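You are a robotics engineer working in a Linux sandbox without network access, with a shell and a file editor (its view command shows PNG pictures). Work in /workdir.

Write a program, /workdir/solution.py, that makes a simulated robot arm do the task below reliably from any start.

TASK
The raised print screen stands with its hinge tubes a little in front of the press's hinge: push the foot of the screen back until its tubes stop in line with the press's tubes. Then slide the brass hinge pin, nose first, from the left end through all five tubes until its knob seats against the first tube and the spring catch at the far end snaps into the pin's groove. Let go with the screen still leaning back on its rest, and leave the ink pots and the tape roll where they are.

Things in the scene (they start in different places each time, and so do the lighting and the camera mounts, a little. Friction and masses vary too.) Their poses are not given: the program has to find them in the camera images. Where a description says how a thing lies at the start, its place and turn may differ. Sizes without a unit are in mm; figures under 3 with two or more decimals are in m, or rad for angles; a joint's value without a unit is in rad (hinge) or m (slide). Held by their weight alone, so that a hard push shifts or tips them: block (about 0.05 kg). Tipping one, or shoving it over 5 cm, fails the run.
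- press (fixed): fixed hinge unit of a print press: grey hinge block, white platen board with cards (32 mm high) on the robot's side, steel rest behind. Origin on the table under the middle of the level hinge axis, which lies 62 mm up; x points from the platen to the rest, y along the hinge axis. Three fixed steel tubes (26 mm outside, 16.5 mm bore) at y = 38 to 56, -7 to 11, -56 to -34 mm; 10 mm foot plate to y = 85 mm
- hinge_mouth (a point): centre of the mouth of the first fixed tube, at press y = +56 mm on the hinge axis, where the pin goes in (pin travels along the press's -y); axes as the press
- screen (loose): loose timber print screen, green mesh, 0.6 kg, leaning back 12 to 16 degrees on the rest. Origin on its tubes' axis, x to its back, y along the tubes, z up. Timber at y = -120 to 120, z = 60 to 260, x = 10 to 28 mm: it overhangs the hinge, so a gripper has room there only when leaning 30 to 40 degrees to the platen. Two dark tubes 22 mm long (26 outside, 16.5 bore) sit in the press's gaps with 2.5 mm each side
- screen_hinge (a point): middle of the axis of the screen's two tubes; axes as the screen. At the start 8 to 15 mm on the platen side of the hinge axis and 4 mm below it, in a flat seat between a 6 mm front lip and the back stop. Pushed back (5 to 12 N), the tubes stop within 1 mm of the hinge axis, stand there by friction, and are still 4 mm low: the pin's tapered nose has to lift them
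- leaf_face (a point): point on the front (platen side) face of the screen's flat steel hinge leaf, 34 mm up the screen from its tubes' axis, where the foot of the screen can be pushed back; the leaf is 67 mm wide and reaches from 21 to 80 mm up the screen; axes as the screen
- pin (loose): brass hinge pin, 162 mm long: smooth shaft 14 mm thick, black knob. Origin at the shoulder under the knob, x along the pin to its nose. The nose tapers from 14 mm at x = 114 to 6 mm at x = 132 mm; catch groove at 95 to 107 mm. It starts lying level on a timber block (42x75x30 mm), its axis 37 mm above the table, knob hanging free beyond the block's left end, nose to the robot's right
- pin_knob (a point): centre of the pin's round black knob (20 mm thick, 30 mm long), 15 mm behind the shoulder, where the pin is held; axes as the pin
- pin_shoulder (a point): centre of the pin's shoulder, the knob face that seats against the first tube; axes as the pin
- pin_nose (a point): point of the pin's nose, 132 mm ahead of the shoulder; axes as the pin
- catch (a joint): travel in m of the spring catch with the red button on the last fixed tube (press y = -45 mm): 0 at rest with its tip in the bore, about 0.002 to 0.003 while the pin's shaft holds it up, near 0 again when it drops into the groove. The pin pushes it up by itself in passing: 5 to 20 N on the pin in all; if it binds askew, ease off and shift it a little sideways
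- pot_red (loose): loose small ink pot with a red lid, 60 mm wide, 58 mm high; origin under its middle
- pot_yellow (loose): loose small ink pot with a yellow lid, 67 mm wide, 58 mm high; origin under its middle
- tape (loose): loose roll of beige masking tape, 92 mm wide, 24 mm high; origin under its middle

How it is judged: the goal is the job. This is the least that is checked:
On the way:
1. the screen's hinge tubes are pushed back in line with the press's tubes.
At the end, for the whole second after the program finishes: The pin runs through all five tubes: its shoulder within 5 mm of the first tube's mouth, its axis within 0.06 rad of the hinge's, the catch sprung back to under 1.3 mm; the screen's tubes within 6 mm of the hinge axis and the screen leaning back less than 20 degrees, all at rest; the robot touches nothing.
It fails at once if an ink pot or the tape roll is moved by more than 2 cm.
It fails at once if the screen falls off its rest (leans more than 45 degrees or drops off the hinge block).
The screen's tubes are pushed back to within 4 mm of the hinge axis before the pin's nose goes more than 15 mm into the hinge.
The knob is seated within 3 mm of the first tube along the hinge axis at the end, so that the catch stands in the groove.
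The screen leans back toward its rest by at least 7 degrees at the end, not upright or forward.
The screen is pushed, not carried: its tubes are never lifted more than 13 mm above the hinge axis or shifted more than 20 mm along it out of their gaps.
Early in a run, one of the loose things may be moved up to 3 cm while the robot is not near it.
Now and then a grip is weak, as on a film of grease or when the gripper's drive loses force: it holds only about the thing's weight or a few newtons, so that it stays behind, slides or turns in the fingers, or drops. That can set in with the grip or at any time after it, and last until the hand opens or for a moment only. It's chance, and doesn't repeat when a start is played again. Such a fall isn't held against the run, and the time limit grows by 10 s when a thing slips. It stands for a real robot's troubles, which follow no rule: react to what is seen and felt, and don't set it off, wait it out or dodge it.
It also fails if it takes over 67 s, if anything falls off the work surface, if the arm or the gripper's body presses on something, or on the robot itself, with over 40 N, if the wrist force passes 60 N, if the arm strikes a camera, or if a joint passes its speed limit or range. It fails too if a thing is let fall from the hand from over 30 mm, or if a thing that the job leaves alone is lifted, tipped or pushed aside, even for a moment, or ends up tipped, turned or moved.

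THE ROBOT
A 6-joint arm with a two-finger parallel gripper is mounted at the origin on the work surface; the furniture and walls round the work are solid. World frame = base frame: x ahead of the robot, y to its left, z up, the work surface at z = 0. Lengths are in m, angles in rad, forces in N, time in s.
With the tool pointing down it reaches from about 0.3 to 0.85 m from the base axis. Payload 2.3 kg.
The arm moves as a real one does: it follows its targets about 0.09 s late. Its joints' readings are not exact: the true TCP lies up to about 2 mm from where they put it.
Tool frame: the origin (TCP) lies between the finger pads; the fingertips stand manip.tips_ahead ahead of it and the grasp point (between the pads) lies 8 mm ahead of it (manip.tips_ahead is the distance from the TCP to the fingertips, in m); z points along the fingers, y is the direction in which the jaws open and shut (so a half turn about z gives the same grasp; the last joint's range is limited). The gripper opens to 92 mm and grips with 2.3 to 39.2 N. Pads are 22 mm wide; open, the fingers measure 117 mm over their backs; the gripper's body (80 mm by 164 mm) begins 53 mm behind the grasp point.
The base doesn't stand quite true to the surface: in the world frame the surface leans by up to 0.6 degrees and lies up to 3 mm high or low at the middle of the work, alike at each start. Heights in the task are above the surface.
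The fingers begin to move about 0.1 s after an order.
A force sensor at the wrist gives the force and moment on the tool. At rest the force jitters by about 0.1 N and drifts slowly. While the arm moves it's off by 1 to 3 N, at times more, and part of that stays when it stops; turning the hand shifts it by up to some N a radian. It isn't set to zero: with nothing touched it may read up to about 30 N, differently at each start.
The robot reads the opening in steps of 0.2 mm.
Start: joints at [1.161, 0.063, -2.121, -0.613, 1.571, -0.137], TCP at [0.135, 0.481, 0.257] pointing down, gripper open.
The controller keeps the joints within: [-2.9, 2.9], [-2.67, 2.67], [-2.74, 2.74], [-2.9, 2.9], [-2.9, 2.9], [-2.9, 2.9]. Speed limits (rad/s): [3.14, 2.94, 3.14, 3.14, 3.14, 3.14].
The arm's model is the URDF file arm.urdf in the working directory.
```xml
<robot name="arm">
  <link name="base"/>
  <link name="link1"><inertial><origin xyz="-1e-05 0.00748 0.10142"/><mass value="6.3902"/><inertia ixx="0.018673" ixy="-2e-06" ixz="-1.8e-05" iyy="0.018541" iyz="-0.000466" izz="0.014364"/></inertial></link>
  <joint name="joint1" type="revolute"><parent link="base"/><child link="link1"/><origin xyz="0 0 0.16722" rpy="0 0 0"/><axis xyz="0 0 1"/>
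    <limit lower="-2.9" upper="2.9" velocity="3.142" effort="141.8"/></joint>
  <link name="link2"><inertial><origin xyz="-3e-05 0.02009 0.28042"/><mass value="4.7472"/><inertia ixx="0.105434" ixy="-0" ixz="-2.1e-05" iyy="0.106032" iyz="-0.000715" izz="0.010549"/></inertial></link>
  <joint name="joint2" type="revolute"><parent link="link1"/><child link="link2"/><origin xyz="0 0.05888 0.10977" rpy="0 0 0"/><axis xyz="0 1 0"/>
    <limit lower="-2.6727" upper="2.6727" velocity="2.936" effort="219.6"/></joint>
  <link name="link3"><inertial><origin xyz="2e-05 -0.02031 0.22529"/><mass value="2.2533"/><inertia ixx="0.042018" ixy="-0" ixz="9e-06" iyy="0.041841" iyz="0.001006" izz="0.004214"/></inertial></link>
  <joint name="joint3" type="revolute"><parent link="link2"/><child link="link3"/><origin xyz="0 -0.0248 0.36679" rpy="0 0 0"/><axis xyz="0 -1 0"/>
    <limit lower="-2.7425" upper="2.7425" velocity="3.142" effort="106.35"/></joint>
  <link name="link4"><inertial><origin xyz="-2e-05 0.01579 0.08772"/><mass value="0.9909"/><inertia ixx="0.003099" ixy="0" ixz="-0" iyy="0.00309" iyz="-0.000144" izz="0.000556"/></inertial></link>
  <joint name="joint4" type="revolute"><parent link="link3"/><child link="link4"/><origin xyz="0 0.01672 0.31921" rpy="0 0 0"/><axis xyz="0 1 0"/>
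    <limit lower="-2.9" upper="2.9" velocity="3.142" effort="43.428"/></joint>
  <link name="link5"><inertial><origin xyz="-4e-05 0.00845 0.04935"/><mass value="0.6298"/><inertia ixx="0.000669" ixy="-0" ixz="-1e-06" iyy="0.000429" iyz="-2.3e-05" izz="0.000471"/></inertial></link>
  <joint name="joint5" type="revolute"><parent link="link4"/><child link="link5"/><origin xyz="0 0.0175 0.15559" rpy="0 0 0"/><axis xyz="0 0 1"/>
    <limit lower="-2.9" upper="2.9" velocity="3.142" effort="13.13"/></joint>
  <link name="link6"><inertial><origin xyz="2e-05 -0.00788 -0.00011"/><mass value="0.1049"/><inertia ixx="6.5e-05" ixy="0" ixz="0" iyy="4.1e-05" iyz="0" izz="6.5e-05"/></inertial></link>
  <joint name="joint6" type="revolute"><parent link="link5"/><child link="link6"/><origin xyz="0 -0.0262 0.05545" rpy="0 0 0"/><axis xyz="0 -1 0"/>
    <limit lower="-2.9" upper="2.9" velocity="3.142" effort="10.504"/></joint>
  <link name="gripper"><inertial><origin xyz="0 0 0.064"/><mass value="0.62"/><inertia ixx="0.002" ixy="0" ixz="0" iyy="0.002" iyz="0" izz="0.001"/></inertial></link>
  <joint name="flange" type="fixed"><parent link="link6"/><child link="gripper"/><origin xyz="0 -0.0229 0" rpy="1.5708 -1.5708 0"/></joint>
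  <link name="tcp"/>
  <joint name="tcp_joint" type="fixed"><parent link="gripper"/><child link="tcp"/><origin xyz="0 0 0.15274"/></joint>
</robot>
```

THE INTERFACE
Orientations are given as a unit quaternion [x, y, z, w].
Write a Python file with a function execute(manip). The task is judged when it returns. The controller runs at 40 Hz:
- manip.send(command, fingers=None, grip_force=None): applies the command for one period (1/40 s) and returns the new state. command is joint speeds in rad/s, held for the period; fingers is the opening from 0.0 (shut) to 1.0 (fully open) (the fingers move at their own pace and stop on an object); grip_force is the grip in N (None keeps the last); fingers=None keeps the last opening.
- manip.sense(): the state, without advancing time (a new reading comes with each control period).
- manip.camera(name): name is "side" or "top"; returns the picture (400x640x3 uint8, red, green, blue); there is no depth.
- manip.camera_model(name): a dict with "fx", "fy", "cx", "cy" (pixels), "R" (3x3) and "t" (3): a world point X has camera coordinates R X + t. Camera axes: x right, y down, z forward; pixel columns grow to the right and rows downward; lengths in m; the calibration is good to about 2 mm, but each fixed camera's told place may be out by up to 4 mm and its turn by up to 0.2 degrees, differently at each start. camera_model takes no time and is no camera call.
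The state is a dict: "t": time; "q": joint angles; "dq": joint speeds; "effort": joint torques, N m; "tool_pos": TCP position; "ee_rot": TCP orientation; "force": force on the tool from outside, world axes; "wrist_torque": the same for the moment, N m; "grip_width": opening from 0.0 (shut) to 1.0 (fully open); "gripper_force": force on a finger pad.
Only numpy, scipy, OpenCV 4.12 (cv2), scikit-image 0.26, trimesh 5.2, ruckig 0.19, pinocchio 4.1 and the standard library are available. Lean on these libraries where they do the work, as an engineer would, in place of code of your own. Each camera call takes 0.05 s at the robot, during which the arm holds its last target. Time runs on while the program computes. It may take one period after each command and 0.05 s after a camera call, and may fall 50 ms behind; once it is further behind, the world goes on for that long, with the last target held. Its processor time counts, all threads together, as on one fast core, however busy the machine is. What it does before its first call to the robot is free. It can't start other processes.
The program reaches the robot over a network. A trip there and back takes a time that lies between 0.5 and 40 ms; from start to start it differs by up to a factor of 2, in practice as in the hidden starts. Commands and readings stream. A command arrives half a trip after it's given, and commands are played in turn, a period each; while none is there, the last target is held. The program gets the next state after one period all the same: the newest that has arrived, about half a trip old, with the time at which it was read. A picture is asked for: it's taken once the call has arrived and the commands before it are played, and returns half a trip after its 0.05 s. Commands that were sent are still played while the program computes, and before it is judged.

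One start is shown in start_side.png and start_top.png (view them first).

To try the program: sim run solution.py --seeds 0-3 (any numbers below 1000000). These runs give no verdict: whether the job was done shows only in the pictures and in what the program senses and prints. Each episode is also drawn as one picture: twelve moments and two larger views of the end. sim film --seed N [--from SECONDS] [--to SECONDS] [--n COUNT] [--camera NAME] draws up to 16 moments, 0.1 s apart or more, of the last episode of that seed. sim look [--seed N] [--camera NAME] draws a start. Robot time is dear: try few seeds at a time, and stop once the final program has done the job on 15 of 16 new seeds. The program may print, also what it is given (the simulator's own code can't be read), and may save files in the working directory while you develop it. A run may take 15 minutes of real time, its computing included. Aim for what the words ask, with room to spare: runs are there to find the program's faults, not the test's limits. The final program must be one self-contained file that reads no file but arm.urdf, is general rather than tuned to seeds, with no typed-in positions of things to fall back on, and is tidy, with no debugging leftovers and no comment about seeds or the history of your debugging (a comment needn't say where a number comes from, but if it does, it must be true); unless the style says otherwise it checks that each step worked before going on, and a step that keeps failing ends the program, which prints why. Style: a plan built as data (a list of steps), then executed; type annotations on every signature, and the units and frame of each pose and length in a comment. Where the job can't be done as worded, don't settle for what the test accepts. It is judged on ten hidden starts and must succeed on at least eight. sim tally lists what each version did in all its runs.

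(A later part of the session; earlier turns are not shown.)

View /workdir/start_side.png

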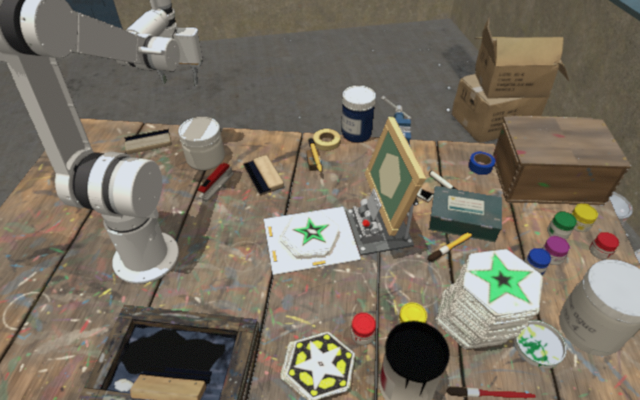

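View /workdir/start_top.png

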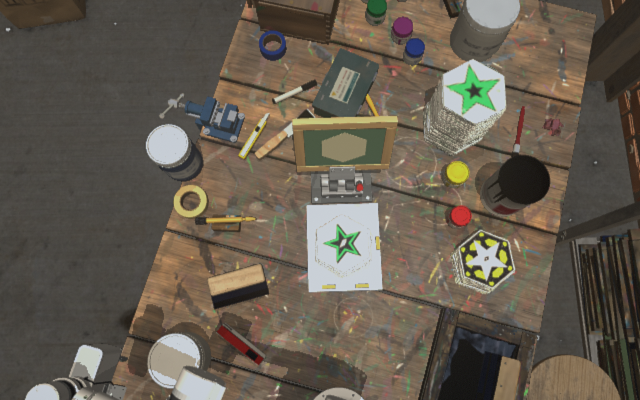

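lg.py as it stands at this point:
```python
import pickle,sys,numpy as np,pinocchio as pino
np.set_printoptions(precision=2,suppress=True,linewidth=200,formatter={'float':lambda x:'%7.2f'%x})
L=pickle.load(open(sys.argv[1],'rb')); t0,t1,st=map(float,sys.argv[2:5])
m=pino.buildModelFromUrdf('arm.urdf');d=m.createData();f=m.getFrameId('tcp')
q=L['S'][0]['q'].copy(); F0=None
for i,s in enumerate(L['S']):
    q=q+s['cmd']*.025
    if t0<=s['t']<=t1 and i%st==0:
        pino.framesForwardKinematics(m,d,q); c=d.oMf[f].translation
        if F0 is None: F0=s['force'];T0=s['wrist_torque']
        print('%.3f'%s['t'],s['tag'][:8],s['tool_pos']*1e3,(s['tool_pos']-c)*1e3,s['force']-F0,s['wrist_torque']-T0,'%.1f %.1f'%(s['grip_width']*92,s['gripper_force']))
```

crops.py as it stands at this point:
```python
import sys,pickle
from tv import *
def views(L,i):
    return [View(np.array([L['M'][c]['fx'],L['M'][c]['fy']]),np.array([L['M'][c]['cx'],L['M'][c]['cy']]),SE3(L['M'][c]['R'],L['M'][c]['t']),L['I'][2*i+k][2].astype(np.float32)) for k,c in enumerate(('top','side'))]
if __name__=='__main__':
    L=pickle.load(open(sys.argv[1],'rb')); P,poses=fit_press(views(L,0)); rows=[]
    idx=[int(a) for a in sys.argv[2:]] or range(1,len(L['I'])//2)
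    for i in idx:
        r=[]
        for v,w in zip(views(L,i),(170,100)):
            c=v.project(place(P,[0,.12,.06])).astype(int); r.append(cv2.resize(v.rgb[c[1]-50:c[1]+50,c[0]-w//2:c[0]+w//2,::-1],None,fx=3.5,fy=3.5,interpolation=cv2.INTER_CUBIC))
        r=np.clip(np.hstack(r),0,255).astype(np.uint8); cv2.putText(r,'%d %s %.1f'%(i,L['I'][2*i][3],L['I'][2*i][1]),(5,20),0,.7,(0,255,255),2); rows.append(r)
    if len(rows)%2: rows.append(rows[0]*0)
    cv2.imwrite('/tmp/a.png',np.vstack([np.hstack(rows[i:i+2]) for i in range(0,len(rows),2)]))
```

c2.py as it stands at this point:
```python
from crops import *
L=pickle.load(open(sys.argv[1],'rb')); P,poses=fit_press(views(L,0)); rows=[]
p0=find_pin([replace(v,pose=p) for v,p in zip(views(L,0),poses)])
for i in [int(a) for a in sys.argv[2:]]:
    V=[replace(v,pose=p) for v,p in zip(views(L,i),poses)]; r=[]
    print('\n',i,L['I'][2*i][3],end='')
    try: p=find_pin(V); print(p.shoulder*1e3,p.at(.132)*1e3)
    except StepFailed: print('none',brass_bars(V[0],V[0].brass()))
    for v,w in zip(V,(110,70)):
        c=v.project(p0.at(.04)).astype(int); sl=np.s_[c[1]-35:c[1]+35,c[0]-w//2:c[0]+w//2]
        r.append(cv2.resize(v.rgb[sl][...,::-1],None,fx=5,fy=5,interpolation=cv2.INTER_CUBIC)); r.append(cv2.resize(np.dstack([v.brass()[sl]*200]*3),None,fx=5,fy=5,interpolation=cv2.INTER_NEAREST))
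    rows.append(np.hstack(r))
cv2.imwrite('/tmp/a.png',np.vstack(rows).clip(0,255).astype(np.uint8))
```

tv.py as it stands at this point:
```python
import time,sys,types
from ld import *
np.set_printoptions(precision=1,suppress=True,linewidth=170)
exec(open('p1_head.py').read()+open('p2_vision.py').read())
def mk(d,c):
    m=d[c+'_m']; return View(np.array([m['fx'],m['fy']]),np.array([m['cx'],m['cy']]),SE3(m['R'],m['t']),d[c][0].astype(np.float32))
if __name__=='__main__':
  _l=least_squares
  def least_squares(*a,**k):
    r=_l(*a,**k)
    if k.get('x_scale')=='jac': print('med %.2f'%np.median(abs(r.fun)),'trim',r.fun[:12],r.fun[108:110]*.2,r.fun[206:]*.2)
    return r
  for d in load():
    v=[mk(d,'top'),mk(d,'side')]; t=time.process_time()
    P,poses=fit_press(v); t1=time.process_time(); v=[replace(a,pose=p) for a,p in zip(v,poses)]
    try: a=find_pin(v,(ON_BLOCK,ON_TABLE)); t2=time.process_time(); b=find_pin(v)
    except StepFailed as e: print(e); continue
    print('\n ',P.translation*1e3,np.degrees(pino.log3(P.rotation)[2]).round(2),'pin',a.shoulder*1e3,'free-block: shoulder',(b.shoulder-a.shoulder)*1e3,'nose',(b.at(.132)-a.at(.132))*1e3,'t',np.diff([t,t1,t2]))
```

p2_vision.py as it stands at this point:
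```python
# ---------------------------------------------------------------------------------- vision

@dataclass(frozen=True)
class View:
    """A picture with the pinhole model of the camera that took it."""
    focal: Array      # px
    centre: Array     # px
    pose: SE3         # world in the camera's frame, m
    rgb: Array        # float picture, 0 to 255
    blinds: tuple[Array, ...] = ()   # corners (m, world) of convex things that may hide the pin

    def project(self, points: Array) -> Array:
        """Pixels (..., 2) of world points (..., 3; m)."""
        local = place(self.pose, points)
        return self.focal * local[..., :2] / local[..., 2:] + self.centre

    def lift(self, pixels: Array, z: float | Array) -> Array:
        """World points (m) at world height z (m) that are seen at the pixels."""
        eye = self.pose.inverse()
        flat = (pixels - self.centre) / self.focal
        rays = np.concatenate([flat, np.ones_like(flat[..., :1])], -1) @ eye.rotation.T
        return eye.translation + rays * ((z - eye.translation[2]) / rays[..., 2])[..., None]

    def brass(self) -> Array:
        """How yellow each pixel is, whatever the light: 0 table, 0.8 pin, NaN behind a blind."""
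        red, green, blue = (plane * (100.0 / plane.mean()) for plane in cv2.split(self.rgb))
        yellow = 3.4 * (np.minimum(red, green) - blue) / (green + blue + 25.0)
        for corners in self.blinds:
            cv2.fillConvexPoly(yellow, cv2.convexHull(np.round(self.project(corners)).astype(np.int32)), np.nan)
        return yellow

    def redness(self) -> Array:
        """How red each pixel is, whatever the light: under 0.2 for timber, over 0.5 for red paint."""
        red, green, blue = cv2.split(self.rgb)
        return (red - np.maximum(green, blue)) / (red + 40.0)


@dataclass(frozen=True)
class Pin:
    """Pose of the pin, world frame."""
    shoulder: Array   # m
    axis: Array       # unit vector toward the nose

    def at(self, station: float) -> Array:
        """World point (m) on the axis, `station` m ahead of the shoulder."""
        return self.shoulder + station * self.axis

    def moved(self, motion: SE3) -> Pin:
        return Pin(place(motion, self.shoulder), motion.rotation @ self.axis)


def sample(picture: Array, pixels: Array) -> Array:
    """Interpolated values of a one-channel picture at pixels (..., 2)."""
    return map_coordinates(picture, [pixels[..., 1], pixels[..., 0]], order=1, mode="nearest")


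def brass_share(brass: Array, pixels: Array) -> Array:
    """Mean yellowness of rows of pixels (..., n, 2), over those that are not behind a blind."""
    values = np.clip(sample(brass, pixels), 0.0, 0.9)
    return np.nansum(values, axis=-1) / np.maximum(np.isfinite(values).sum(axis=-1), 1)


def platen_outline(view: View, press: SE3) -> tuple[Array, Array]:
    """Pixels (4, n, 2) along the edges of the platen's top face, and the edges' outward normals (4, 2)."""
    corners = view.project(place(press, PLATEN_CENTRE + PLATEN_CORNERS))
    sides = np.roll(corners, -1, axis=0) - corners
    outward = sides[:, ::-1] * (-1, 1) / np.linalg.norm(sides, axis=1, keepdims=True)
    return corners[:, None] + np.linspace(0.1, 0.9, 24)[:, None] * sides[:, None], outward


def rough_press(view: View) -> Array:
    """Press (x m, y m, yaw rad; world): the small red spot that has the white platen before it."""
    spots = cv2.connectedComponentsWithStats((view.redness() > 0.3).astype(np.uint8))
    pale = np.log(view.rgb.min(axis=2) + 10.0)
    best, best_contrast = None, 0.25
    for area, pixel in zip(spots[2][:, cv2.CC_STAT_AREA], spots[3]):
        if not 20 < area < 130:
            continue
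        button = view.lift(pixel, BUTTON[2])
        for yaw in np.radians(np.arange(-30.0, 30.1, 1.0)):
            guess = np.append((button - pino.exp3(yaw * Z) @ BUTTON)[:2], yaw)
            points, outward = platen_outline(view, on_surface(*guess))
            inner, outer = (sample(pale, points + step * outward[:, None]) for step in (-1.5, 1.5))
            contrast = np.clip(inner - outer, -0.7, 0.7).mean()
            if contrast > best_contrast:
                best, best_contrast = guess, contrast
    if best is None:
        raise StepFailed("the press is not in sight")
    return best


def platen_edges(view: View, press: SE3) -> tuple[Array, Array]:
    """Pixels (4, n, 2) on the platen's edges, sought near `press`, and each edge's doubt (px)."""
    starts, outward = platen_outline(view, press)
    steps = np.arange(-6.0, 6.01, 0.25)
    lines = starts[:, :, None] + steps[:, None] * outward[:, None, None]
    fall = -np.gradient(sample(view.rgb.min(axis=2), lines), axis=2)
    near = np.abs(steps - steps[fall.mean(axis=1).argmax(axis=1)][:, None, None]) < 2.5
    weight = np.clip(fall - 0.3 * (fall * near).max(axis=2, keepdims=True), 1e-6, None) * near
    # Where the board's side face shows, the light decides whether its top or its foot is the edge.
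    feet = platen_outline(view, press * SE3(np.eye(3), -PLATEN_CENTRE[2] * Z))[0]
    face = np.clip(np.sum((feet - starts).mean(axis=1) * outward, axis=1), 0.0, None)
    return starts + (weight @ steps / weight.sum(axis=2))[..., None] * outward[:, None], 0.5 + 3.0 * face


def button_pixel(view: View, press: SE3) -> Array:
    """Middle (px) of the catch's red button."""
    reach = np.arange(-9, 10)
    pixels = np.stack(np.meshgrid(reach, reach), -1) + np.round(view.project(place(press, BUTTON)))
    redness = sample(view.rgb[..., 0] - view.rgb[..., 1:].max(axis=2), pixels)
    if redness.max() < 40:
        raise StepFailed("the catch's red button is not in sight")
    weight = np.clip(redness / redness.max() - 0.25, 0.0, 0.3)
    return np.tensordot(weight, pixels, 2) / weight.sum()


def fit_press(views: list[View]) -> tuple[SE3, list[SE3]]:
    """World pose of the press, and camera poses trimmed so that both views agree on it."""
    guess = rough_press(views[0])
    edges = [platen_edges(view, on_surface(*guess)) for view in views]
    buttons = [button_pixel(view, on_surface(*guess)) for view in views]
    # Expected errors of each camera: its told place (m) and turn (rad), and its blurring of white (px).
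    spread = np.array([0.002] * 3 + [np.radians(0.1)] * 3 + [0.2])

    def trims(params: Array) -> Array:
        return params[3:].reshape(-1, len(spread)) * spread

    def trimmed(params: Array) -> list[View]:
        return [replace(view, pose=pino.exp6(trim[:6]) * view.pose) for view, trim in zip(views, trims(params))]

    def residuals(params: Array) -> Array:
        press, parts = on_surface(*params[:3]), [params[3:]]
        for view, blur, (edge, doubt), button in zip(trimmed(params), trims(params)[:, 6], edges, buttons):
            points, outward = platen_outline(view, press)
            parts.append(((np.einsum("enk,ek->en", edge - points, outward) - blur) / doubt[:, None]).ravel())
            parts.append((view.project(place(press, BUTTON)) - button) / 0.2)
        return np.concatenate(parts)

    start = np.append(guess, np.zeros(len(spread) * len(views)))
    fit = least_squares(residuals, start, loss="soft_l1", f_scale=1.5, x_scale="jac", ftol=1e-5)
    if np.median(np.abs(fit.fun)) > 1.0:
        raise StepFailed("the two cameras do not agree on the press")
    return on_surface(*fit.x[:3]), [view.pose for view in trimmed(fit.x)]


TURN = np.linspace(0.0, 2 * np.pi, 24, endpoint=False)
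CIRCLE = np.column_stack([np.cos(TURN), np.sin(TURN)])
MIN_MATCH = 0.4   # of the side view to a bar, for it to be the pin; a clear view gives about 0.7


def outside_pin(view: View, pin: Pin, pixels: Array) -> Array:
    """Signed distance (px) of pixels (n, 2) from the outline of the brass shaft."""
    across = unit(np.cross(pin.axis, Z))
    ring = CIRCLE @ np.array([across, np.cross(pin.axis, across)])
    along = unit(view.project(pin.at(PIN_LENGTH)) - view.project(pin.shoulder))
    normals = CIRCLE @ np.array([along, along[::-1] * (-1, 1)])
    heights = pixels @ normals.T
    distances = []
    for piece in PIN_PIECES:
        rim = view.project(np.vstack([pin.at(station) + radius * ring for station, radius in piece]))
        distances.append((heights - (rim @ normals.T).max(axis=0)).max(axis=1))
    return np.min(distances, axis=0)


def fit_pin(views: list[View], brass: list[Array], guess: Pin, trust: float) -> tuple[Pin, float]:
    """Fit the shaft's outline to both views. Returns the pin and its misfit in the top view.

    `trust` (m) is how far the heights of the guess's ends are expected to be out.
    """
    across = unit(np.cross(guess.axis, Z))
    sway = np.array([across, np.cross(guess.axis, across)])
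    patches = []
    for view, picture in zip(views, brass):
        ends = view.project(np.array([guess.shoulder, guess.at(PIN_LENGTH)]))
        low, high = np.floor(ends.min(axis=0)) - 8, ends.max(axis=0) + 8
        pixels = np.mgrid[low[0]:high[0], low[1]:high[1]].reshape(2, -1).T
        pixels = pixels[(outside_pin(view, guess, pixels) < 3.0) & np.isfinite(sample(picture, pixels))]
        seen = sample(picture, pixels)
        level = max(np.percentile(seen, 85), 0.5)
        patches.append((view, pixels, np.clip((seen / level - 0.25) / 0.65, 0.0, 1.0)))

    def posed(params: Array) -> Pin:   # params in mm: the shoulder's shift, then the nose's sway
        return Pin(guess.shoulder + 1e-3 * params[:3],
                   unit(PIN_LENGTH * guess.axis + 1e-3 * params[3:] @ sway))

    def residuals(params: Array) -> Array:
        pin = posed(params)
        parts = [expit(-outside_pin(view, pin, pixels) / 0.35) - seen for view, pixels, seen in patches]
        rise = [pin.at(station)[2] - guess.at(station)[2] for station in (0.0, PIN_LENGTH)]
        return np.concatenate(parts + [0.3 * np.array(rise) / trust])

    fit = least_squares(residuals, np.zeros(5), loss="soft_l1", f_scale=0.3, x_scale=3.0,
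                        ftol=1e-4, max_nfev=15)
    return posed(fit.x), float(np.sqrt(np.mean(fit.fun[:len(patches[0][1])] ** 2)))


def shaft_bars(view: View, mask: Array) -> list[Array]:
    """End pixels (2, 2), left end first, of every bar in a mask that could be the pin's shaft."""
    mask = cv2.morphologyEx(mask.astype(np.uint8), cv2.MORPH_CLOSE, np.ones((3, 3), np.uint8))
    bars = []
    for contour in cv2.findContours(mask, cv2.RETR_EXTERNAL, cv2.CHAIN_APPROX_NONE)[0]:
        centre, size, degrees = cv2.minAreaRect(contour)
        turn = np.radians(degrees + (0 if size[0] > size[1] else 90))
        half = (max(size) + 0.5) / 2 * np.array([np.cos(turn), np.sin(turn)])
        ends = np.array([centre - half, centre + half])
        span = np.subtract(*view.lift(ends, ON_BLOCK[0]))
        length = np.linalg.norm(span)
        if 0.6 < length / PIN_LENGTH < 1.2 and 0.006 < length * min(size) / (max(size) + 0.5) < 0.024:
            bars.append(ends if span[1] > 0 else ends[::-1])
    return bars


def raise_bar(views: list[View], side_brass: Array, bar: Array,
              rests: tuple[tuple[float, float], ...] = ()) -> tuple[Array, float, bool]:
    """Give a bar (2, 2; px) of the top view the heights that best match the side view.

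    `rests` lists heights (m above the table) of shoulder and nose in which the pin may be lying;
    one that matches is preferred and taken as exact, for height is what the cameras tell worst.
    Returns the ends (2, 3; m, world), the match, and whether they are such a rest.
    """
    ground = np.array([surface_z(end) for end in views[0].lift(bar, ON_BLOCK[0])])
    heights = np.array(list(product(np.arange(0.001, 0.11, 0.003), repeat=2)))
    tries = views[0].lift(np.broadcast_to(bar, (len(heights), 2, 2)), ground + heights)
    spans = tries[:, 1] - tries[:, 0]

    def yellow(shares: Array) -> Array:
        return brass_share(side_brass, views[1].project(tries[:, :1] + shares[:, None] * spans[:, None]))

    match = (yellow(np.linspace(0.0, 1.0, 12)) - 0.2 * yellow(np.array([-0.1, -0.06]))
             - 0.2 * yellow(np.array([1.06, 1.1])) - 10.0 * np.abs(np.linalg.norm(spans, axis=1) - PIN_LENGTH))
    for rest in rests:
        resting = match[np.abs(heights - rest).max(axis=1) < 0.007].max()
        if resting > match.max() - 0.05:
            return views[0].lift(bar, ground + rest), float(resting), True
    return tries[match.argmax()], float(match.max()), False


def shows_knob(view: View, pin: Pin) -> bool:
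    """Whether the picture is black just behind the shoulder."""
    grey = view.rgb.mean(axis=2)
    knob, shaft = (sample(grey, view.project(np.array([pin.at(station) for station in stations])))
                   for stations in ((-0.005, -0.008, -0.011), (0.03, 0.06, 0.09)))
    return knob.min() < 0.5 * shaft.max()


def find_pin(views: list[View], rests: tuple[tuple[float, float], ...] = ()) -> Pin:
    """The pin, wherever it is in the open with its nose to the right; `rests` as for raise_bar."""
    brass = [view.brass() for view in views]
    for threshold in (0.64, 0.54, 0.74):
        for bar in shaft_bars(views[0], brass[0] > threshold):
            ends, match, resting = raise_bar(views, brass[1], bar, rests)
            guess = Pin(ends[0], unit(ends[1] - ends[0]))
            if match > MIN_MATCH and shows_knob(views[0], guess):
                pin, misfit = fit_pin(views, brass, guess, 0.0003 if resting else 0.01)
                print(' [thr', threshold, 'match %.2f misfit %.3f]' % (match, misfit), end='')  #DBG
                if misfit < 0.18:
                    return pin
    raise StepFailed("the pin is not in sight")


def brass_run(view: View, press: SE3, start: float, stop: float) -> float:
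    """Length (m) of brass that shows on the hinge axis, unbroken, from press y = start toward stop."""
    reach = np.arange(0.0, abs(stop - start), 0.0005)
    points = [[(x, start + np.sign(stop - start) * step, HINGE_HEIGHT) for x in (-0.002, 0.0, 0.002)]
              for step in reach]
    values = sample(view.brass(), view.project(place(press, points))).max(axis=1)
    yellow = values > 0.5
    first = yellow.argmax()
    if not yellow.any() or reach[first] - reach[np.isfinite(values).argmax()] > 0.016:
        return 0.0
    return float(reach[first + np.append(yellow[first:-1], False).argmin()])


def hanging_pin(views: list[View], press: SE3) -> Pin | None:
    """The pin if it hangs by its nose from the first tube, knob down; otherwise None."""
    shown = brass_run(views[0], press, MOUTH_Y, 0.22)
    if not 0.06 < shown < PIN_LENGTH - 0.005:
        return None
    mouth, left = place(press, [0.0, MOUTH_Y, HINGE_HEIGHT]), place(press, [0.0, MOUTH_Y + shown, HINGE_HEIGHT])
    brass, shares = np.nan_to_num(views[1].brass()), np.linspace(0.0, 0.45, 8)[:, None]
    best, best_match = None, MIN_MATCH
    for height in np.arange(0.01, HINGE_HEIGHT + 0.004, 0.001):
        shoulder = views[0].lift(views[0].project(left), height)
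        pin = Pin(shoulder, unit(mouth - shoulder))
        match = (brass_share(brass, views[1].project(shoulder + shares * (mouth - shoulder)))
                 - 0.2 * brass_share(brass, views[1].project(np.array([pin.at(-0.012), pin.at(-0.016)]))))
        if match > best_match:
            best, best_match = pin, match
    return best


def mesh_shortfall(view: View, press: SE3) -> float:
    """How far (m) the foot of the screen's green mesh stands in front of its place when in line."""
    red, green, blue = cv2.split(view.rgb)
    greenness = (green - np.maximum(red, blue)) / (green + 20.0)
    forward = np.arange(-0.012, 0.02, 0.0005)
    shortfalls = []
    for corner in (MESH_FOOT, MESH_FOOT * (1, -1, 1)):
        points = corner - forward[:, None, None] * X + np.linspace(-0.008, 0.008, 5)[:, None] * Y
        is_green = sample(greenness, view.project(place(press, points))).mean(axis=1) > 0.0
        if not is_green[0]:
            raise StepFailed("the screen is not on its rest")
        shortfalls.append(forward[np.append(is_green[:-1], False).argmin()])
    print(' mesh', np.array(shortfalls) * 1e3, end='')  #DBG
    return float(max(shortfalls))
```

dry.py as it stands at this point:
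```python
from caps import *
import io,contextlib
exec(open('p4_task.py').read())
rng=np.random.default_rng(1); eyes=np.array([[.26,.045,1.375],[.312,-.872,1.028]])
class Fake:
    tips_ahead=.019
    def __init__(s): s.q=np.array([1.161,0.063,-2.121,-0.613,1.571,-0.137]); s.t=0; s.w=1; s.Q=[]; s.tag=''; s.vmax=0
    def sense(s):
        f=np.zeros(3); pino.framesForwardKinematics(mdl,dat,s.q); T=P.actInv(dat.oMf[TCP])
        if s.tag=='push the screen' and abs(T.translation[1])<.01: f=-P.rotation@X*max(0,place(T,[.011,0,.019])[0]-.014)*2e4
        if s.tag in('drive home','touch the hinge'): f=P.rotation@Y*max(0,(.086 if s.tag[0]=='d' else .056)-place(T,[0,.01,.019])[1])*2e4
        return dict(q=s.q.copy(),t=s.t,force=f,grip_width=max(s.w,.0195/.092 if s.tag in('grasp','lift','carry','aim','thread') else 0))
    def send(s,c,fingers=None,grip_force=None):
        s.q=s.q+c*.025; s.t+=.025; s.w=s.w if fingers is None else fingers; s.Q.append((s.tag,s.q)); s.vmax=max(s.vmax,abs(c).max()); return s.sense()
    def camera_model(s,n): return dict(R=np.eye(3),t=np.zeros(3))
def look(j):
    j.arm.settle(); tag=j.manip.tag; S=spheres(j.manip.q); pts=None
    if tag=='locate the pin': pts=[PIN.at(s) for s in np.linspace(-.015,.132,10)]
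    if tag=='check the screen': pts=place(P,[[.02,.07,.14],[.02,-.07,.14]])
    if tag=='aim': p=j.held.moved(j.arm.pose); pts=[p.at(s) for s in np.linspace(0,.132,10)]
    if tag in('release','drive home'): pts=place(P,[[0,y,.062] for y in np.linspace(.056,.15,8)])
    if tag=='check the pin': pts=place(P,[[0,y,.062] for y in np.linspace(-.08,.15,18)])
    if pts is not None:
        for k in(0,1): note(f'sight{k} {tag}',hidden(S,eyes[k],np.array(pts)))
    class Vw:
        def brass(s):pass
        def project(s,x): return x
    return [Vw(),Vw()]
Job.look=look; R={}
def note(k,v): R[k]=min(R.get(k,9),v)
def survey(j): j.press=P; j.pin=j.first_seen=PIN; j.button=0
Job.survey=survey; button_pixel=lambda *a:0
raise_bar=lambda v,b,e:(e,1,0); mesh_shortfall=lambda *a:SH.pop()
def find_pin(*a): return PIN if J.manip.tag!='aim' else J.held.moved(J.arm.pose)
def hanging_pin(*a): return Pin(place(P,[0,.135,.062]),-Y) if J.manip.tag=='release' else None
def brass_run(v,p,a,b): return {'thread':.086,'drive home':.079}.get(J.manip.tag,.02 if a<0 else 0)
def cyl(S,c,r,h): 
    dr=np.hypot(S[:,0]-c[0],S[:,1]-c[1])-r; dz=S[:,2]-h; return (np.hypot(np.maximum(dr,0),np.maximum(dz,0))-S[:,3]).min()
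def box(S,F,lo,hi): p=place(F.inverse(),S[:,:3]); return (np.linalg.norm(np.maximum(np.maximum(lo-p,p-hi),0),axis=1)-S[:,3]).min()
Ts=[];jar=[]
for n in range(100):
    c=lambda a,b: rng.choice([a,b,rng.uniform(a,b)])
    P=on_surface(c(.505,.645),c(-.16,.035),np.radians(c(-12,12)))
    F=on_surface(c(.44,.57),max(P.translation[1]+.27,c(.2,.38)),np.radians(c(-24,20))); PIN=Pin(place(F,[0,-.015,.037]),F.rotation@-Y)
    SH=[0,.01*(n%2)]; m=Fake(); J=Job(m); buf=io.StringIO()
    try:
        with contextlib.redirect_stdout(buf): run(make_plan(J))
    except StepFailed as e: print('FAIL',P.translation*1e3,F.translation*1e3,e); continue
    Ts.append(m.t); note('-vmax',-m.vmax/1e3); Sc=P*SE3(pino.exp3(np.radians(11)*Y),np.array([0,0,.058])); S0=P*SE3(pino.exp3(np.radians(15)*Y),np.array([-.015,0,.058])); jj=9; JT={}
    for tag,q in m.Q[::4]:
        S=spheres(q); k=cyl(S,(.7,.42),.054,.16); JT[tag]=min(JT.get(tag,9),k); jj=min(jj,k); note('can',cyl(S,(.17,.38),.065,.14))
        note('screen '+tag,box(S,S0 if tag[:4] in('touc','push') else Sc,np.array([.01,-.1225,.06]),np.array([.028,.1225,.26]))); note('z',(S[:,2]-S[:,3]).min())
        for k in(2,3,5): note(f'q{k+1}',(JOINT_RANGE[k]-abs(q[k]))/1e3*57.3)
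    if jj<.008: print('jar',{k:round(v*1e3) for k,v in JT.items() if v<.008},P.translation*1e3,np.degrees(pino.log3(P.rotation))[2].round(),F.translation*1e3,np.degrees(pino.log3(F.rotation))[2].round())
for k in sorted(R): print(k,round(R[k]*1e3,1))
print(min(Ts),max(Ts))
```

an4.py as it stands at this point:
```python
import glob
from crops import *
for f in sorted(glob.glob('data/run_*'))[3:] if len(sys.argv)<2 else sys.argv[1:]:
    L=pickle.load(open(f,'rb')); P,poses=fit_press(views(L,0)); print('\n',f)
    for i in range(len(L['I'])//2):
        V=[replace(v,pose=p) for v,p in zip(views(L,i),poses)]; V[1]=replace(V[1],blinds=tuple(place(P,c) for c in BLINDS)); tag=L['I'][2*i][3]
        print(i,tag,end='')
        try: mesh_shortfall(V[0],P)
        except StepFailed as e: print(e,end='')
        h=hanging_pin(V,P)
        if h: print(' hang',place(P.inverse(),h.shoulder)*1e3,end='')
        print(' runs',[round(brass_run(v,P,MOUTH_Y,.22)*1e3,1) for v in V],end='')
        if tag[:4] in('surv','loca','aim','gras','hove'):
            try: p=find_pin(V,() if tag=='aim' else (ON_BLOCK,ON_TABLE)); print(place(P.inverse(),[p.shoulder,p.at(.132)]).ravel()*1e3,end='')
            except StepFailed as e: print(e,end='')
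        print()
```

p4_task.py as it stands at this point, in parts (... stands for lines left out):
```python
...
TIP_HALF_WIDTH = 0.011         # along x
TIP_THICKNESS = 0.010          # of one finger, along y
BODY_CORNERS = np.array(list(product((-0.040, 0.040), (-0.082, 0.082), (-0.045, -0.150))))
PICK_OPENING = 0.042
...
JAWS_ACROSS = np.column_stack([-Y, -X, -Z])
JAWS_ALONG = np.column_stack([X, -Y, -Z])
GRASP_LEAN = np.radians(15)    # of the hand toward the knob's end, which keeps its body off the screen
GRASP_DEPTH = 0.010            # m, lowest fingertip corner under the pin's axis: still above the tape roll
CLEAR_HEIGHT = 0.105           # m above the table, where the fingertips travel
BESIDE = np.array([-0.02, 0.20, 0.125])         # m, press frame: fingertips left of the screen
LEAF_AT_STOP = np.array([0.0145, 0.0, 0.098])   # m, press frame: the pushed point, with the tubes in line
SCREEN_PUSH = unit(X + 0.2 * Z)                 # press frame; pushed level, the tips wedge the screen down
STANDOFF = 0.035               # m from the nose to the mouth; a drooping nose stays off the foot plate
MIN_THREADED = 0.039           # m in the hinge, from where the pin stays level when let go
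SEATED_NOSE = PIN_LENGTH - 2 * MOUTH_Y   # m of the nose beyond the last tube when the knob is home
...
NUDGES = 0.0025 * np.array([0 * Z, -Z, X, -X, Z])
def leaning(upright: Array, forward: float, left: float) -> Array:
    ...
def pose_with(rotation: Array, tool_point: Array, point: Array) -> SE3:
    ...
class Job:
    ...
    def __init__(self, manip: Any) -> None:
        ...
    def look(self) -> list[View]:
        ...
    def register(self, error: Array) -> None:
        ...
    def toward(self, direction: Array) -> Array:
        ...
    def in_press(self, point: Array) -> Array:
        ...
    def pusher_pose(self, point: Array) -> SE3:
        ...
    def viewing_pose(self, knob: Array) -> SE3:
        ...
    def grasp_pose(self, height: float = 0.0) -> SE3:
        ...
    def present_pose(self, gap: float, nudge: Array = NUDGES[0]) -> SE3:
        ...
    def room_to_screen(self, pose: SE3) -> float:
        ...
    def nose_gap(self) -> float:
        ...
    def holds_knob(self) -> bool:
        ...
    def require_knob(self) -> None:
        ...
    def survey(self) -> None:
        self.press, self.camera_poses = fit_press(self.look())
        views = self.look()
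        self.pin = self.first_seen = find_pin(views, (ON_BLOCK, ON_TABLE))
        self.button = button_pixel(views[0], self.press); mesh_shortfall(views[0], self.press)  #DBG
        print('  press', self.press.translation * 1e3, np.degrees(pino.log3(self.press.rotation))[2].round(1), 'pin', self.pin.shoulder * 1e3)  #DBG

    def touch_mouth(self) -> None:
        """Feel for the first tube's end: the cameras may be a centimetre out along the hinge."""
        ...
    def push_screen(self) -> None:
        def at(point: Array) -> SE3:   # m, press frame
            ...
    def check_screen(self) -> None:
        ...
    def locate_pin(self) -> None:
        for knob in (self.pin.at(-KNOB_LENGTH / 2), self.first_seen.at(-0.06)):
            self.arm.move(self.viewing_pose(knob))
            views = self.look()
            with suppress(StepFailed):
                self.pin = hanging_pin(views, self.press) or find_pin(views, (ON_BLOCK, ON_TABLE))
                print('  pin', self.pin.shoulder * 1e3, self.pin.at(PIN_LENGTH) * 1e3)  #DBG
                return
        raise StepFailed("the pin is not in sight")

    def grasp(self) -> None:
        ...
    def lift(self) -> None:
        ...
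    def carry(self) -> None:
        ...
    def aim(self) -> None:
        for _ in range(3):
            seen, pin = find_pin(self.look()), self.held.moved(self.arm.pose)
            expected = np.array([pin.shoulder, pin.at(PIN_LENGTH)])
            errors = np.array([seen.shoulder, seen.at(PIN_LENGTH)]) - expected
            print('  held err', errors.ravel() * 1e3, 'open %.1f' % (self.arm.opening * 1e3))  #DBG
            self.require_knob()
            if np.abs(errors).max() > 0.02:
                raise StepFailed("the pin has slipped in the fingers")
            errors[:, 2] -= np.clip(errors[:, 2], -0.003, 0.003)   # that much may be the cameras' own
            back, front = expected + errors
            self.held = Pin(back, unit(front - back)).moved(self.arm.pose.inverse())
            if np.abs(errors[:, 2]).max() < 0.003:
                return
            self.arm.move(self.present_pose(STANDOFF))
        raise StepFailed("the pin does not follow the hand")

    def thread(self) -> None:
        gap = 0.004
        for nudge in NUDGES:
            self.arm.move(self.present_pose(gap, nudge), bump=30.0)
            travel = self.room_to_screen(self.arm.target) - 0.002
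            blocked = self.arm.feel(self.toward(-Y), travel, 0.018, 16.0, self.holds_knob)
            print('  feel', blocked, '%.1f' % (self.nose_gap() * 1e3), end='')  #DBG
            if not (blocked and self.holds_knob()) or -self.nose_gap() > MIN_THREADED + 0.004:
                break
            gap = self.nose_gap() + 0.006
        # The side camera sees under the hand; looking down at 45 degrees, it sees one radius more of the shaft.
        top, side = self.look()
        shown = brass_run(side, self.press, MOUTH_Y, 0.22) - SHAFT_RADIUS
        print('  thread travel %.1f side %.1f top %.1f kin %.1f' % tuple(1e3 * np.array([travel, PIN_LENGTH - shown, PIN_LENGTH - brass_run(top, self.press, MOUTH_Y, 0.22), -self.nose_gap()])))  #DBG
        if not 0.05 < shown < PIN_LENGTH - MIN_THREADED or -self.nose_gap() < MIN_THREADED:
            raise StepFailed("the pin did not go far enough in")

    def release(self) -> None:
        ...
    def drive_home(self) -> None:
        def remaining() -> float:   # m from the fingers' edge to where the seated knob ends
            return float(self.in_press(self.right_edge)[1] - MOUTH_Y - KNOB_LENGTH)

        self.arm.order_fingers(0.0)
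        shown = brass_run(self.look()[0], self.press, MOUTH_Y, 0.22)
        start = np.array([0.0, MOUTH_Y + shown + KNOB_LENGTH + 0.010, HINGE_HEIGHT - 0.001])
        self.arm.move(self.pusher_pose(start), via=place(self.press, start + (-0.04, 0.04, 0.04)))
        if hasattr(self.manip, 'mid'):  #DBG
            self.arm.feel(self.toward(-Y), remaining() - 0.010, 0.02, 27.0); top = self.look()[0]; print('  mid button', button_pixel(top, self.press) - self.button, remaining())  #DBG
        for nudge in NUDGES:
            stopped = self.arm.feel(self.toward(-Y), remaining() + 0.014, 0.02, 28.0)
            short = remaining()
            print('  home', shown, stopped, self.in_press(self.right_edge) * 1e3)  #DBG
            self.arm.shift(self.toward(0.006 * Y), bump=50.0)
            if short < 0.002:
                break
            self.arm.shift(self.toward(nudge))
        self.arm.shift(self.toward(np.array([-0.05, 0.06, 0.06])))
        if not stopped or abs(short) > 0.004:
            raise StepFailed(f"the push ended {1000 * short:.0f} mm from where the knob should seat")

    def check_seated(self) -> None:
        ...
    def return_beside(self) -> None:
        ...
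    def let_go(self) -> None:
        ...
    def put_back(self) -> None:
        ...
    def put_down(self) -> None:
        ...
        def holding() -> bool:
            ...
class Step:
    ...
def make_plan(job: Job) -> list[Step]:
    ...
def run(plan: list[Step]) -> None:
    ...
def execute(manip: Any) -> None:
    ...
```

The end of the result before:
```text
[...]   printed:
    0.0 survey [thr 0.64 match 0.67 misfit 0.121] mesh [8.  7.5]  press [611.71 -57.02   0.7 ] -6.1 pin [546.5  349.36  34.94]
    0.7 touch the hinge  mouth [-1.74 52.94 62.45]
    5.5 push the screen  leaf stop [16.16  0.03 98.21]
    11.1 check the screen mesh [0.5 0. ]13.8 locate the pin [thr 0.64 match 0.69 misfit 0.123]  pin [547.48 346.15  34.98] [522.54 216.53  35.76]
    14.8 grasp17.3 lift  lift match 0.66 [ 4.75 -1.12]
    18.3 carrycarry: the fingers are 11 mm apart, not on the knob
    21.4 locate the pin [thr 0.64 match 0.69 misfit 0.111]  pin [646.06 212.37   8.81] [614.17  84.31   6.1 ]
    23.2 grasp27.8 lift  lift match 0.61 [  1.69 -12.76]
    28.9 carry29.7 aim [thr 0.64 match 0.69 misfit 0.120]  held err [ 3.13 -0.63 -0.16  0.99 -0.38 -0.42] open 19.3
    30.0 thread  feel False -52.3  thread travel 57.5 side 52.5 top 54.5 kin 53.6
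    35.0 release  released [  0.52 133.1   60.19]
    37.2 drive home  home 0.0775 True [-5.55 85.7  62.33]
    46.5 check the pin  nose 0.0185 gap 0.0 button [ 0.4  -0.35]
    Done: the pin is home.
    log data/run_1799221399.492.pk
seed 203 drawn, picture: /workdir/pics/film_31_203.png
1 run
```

```bash
cd /workdir; python3 lg.py data/run_1799221467.619.pk 16.0 19.1 4; echo; python3 lg.py data/run_1799221441.932.pk 24.4 27.4 4; cat > an5.py <<'E'
from crops import *
np.set_printoptions(precision=2)
L=pickle.load(open('data/run_1799221060.955.pk','rb')); P,poses=fit_press(views(L,0))
V=[replace(v,pose=p) for v,p in zip(views(L,7),poses)]; V[1]=replace(V[1],blinds=tuple(place(P,c) for c in BLINDS)); b=V[1].brass()
mouth,left=place(P,[0,.056,.062]),place(P,[0,.1355,.062])
for h in(.018,.03,.045,.062):
    s=V[0].lift(V[0].project(left),h); p=Pin(s,unit(mouth-s))
    print(h,sample(b,V[1].project(s+np.linspace(0,.45,8)[:,None]*(mouth-s))),sample(b,V[1].project(np.array([p.at(-.012),p.at(-.016)]))))
E
python3 an5.py;  python3 c2.py data/run_1799221467.619.pk 3 4 >/dev/null 2>&1
```

```text
16.033 grasp [ 480.07  349.93   46.43] [   0.08    0.03    0.25] [   0.00    0.00    0.00] [   0.00    0.00    0.00] 42.1 0.0
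16.133 grasp [ 480.05  349.94   46.24] [   0.06    0.05    0.06] [   0.63    0.48    0.13] [   0.00   -0.00    0.01] 42.1 0.0
16.233 grasp [ 480.08  349.96   46.27] [   0.08    0.07    0.09] [   0.48    0.29   -0.07] [   0.01   -0.00    0.02] 42.1 0.0
16.333 grasp [ 480.09  349.96   46.27] [   0.09    0.07    0.10] [   0.55    0.44   -0.12] [   0.01    0.01    0.02] 36.8 0.0
16.433 grasp [ 480.08  349.97   46.28] [   0.09    0.08    0.10] [   0.13    0.16    0.48] [  -0.03    0.13   -0.02] 24.6 0.4
16.533 grasp [ 480.11  349.99   46.30] [   0.11    0.09    0.12] [   0.73    0.14   -0.38] [  -0.00   -0.01    0.04] 19.3 38.8
16.633 lift [ 480.11  349.99   46.30] [   0.12    0.09    0.01] [   0.64    0.17   -0.19] [  -0.02   -0.01    0.03] 19.3 38.8
16.733 lift [ 480.21  350.07   46.67] [   0.22    0.18   -1.84] [   0.33    0.01   -1.13] [   0.10    0.02    0.01] 19.3 38.8
16.833 lift [ 480.15  350.03   49.08] [   0.16    0.14   -5.01] [   1.02    0.13   -1.75] [   0.10    0.02    0.02] 19.3 38.8
16.933 lift [ 480.30  350.13   55.50] [   0.31    0.23   -5.91] [   1.18    0.54   -1.61] [   0.03    0.03    0.00] 19.8 10.0
17.033 lift [ 480.81  350.48   64.37] [   0.81    0.59   -3.29] [  -0.26    0.27   -1.16] [   0.09    0.02    0.01] 19.3 39.0
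17.133 lift [ 481.12  350.69   71.31] [   1.12    0.80    0.57] [  -0.01    0.51   -0.55] [   0.10    0.02    0.02] 19.3 39.0
17.233 lift [ 480.99  350.60   73.52] [   0.99    0.71    2.42] [   0.64    0.20   -1.04] [   0.06    0.01    0.02] 19.3 39.0
17.333 lift [ 480.57  350.32   72.61] [   0.58    0.43    1.51] [   0.75   -0.19   -1.53] [   0.09    0.02    0.02] 19.3 39.0
17.433 lift [ 480.25  350.10   71.56] [   0.26    0.21    0.47] [   0.66    0.16   -1.53] [   0.09    0.01    0.01] 19.3 39.0
17.633 carry [ 480.18  350.05   71.27] [  -0.00    0.50    0.18] [   0.72    0.29   -1.14] [   0.11    0.02    0.01] 19.3 39.0
17.733 carry [ 480.59  349.43   71.26] [  -1.42    3.39    0.16] [   0.88    0.19   -1.03] [   0.12    0.03    0.02] 19.3 39.0
17.833 carry [ 482.75  345.01   70.81] [  -4.06    8.18   -0.31] [   0.58   -0.52   -1.89] [   0.14    0.04   -0.02] 19.3 39.0
17.933 carry [ 488.16  334.34   70.68] [  -6.78   13.07   -0.46] [   0.58    0.51   -1.24] [   0.16    0.05    0.01] 19.3 39.0
18.033 carry [ 496.99  317.12   70.96] [  -8.97   16.98   -0.22] [   0.54    1.04   -0.25] [   0.13    0.04    0.00] 19.3 39.0
18.133 carry [ 508.53  294.82   71.17] [ -10.42   19.57   -0.05] [   0.16    1.48   -2.11] [   0.12    0.02    0.02] 19.3 39.0
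18.233 carry [ 521.78  269.24   71.51] [ -10.85   20.19    0.24] [   0.25   -0.55   -1.05] [   0.12    0.01    0.02] 19.3 39.0
18.333 carry [ 535.66  242.87   72.19] [  -9.96   18.71    0.88] [  -0.48    1.77   -1.84] [   0.10    0.02    0.02] 19.3 39.0
18.433 carry [ 547.77  217.97   71.77] [  -8.88   14.94    0.42] [   0.34    2.75   -1.97] [   0.07   -0.00    0.02] 19.3 39.0
18.533 carry [ 557.66  197.31   71.07] [  -7.11    9.84   -0.30] [   0.15   -0.03   -1.40] [   0.06   -0.02    0.03] 19.3 39.0
18.633 carry [ 565.50  183.07   71.20] [  -4.06    4.80   -0.18] [   0.18    1.27   -1.70] [   0.05   -0.01    0.04] 19.3 39.0
18.733 carry [ 570.19  175.93   71.58] [  -1.21    1.18    0.19] [   0.26    0.25   -0.45] [   0.09   -0.01    0.02] 19.3 39.0
18.833 aim [ 571.58  174.20   71.72] [  -0.00   -0.20    0.33] [   0.43    0.19   -1.29] [   0.09    0.00    0.04] 19.3 39.0
18.933 aim [ 571.61  174.23   71.75] [   0.03   -0.18    0.35] [   0.63    0.14   -1.13] [   0.12    0.01    0.03] 19.3 39.0

24.458 grasp [ 491.03  208.30   47.03] [  -0.11   -0.00   -0.07] [   0.00    0.00    0.00] [   0.00    0.00    0.00] 42.1 0.0
24.558 grasp [ 491.09  208.25   47.06] [  -0.05   -0.05   -0.04] [  -0.13   -0.27   -0.48] [   0.00   -0.00    0.00] 36.8 0.0
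24.658 grasp [ 491.24  208.31   47.15] [   0.10    0.00    0.05] [  -0.07   -0.02   -0.60] [   0.04   -0.01   -0.01] 24.6 0.0
24.758 grasp [ 491.29  208.34   47.18] [   0.15    0.04    0.08] [   0.29   -0.13   -0.44] [   0.01   -0.03    0.03] 19.3 38.8
24.858 lift [ 491.29  208.35   47.19] [   0.15    0.05   -0.02] [   0.00   -0.42   -0.78] [   0.01   -0.02    0.01] 19.3 38.8
24.958 lift [ 491.47  208.42   47.69] [   0.33    0.12   -1.75] [   0.02   -0.51   -1.27] [   0.10   -0.04    0.02] 19.3 38.8
25.058 lift [ 491.21  208.33   50.01] [   0.07    0.02   -5.06] [   0.57   -0.56   -1.34] [   0.09   -0.04    0.00] 19.3 38.8
25.158 lift [ 491.05  208.27   56.20] [  -0.09   -0.03   -6.24] [   0.32    0.18   -1.27] [   0.09   -0.05    0.01] 19.3 38.8
25.258 lift [ 491.61  208.47   65.00] [   0.47    0.17   -3.74] [   0.39    0.51   -1.45] [   0.09   -0.04    0.00] 19.3 38.8
25.358 lift [ 492.44  208.79   72.27] [   1.30    0.49    0.44] [  -0.67   -0.14   -0.45] [   0.09   -0.04   -0.00] 19.3 38.8
25.458 lift [ 492.52  208.81   74.67] [   1.38    0.51    2.48] [  -0.22   -0.36   -1.10] [   0.07   -0.03    0.00] 19.3 38.8
25.558 lift [ 491.95  208.60   73.68] [   0.81    0.30    1.49] [  -0.34   -0.40   -1.81] [   0.08   -0.03    0.02] 19.3 38.8
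25.658 lift [ 491.53  208.45   72.59] [   0.39    0.15    0.40] [   0.24    0.24   -1.43] [   0.10   -0.03    0.00] 19.3 38.8
25.858 carry [ 491.44  208.41   72.33] [  -0.01    0.36    0.14] [   0.08   -0.22   -1.15] [   0.11   -0.04    0.01] 19.3 38.8
25.958 carry [ 491.70  207.89   72.23] [  -2.91    2.37    0.05] [  -0.20    0.30   -0.61] [   0.11   -0.00   -0.00] 19.3 38.8
26.058 carry [ 495.32  204.60   72.25] [  -7.49    5.65    0.08] [  -0.07    0.86   -1.81] [   0.11    0.01   -0.02] 19.3 38.8
26.158 carry [ 505.10  197.20   72.59] [ -11.40    9.21    0.45] [   0.80    0.04    0.22] [   0.12    0.02   -0.01] 19.3 38.8
26.258 carry [ 520.20  185.39   72.67] [ -14.67   12.10    0.56] [  -2.37   -0.50   -2.17] [   0.26   -0.03   -0.01] 19.3 39.0
26.358 carry [ 539.20  169.91   72.44] [ -16.91   13.64    0.37] [  -0.16    0.34   -1.05] [   0.08    0.01   -0.01] 19.3 39.0
26.458 carry [ 560.83  152.45   72.25] [ -17.12   13.67    0.22] [  -0.01   -0.41   -1.61] [   0.07    0.00    0.01] 19.3 39.0
26.558 carry [ 582.74  134.83   72.09] [ -15.28   12.11    0.09] [   0.02    1.62   -0.87] [   0.05   -0.02   -0.00] 19.3 39.0
26.658 carry [ 602.45  118.96   71.91] [ -11.77    9.22   -0.06] [  -0.70    1.59   -1.15] [   0.02   -0.03    0.00] 19.3 39.0
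26.758 carry [ 617.94  106.49   71.74] [  -7.26    5.54   -0.21] [   1.13    1.10   -1.88] [   0.02   -0.03   -0.01] 19.3 39.0
26.858 carry [ 627.87   98.49   71.62] [  -2.85    1.97   -0.32] [   0.10    0.17   -2.24] [   0.00   -0.02    0.01] 19.3 39.0
26.958 carry [ 631.85   95.32   71.70] [  -0.21   -0.12   -0.23] [   0.45   -0.15   -1.09] [   0.01    0.01   -0.00] 19.3 39.0
27.058 aim [ 632.15   95.09   71.83] [   0.08   -0.35   -0.10] [  -0.04   -0.23   -1.26] [   0.02    0.03   -0.01] 19.3 39.0
27.158 aim [ 632.24   95.10   72.16] [   0.17   -0.34    0.23] [  -0.00    0.52   -1.22] [   0.04    0.04   -0.01] 19.3 39.0
27.258 aim [ 632.33   95.10   72.44] [   0.26   -0.33    0.51] [  -0.12    0.05   -1.15] [   0.03    0.01   -0.01] 19.3 39.0
27.358 aim [ 632.35   95.09   72.48] [   0.27   -0.34    0.54] [  -0.03   -0.25   -1.27] [   0.03    0.01   -0.01] 19.3 39.0
0.018 [0.78 0.78 0.78 0.78 0.78 0.77 0.76 0.76] [0.76 0.77]
0.03 [0.78 0.78 0.75 0.76 0.77 0.77 0.76 0.75] [0.76 0.77]
0.045 [0.7  0.69 0.7  0.7  0.74 0.75 0.73 0.72] [0.73 0.75]
0.062 [0.54 0.52 0.47 0.51 0.52 0.54 0.58 0.65] [-0.13 -0.06]
```

```bash
cd /workdir; python3 - <<'E'
def sub(s,a,b):
    assert s.count(a)==1,(s.count(a),a); return s.replace(a,b)
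s=open('p2_vision.py').read()
s=sub(s,"for x in (-0.002, 0.0, 0.002)]","for x in (-0.004, 0.0, 0.004)]")
a=s.index('def hanging_pin'); b=s.index("    brass, shares = np.nan_to_num")
s=s[:a]+'''def pin_in_hinge(views: list[View], press: SE3) -> Pin | None:
    """The pin if it stands out of the first tube, level or hanging by its nose; otherwise None."""
    shown = brass_run(views[0], press, MOUTH_Y, 0.22)
    if not 0.03 < shown < PIN_LENGTH - 0.005:
        return None
    across = np.linspace(-0.02, 0.02, 41)
    section = place(press, across[:, None] * X + (0.0, MOUTH_Y + shown - 0.008, HINGE_HEIGHT))
    weight = np.clip(sample(views[0].brass(), views[0].project(section)) - 0.4, 1e-6, 0.25)
    left = place(press, [weight @ across / weight.sum(), MOUTH_Y + shown, HINGE_HEIGHT])
    mouth = place(press, [0.0, MOUTH_Y, HINGE_HEIGHT])
'''+s[b:]
s=sub(s,"- 0.2 * brass_share(brass, views[1].project(np.array([pin.at(-0.012), pin.at(-0.016)]))))","- 0.4 * brass_share(brass, views[1].project(np.array([pin.at(-0.012), pin.at(-0.016)]))))")
open('p2_vision.py','w').write(s)
s=open('p4_task.py').read()
s=s.replace('hanging_pin','pin_in_hinge')
s=sub(s,"np.abs(errors).max() > 0.02:","np.abs(errors).max() > 0.035:")
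s=sub(s,'''        shown = brass_run(self.look()[0], self.press, MOUTH_Y, 0.22)
        start = np.array([0.0, MOUTH_Y + shown + KNOB_LENGTH + 0.010, HINGE_HEIGHT - 0.001])
''','''        views = self.look()
        shown, pin = brass_run(views[0], self.press, MOUTH_Y, 0.22), pin_in_hinge(views, self.press)
        # Half in, the pin may stand askew; it straightens as it goes.
        askew = 0.0 if pin is None else place(self.press.inverse(), pin.at(-KNOB_LENGTH))[0]
        start = np.array([askew, MOUTH_Y + shown + KNOB_LENGTH + 0.010, HINGE_HEIGHT - 0.001])
        inward = self.toward(unit(np.array([-askew, -shown - 0.010, 0.0])))
''')
a=s.index("        if hasattr(self.manip, 'mid')"); b=s.index("        for nudge in NUDGES:\n            stopped")
s=s[:a]+s[b:]
s=sub(s,"stopped = self.arm.feel(self.toward(-Y), remaining() + 0.014, 0.02, 28.0)","stopped = self.arm.feel(inward, remaining() + 0.016, 0.02, 28.0)")
s=sub(s,"print('  home', shown,","print('  home', shown, round(askew * 1e3, 1),")
open('p4_task.py','w').write(s)
E
sed -i 's/hanging_pin/pin_in_hinge/' an4.py dry.py; OMP_NUM_THREADS=1 python3 an4.py data/run_1799221060.955.pk data/run_1799218248.053.pk data/run_1799221031.432.pk data/run_17992214*.pk data/run_1799221399* | grep -E "hang|run_|check the pin" | sed 's/mesh \[[^]]*\]//'
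```

```text
 data/run_1799221060.955.pk
6 thread  hang [ -0.2 135.6  64.8] runs [80.0, 88.5]
7 release  hang [  6.2 136.5  61.8] runs [80.5, 88.5]
8 locate the pin  hang [  6.8 135.5  61.7] runs [79.5, 86.0] [thr 0.54 match 0.45 misfit 0.351]the pin is not in sight
12 thread  hang [  0.4 132.4  62.7] runs [76.5, 85.5]
13 release  hang [  4.3 131.8  63.7] runs [76.0, 85.0]
14 drive home  hang [  4.4 131.8  63.7] runs [76.0, 85.0]
16 check the pin  runs [0.0, 0.0]
 data/run_1799218248.053.pk
5 thread  hang [  0.4 165.9  65.2] runs [110.0, 118.5]
6 drive home  hang [ -0.6 169.9  23.2] runs [112.0, 82.0]
8 check the pin  hang [  8.  153.1  31.1] runs [96.0, 73.0]
9 drive home  hang [  7.7 152.6  32.1] runs [95.5, 73.5]
10 drive home  hang [ 6.7 92.9 53.7] runs [37.0, 33.5]
11 check the pin  hang [  9.  155.2  30.1] runs [98.0, 73.0]
12 drive home  hang [  8.7 154.1  31.1] runs [97.0, 73.0]
13 drive home  hang [ 6.7 92.9 54.7] runs [37.0, 34.0]
14 check the pin  hang [  9.3 155.1  31.1] runs [98.0, 73.0]
 data/run_1799221031.432.pk
6 thread  hang [ -0.5 137.2  65.2] runs [81.5, 90.5]
7 release  hang [  5.6 136.2  65.2] runs [80.5, 89.0]
8 drive home  hang [  5.5 136.2  65.2] runs [80.5, 88.5]
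10 check the pin  runs [0.0, 0.0]
 data/run_1799221426.655.pk
9 thread  hang [ -0.1 134.5  62.6] runs [78.5, 85.0]
10 release  hang [  5.1 135.1  63.6] runs [79.0, 84.5]
11 drive home  hang [  5.1 135.1  63.6] runs [79.0, 84.0]
12 check the pin  runs [0.0, 0.0]
 data/run_1799221441.932.pk
11 thread  hang [ -0.1 135.   64.6] runs [79.0, 85.0]
12 release  hang [  1.2 135.   64.6] runs [79.0, 87.0]
13 drive home  hang [  1.3 135.   64.6] runs [79.0, 87.0]
14 check the pin  runs [0.0, 0.0]
 data/run_1799221467.619.pk
9 thread  hang [ -0.4 145.5  65.3] runs [89.5, 102.5]
13 thread  hang [  1.1 135.   61.2] runs [79.0, 86.5]
14 release  hang [  3.5 135.   62.2] runs [79.0, 87.0]
15 drive home  hang [  3.4 135.   62.2] runs [79.0, 87.0]
16 check the pin  runs [0.0, 0.0]
 data/run_1799221399.492.pk
8 thread  hang [ -0.1 133.5  62.2] runs [77.5, 86.5]
9 release  hang [  4.7 133.3  65.2] runs [77.5, 87.0]
10 drive home  hang [  4.7 133.3  65.2] runs [77.5, 87.0]
11 check the pin  runs [0.0, 0.0]
```

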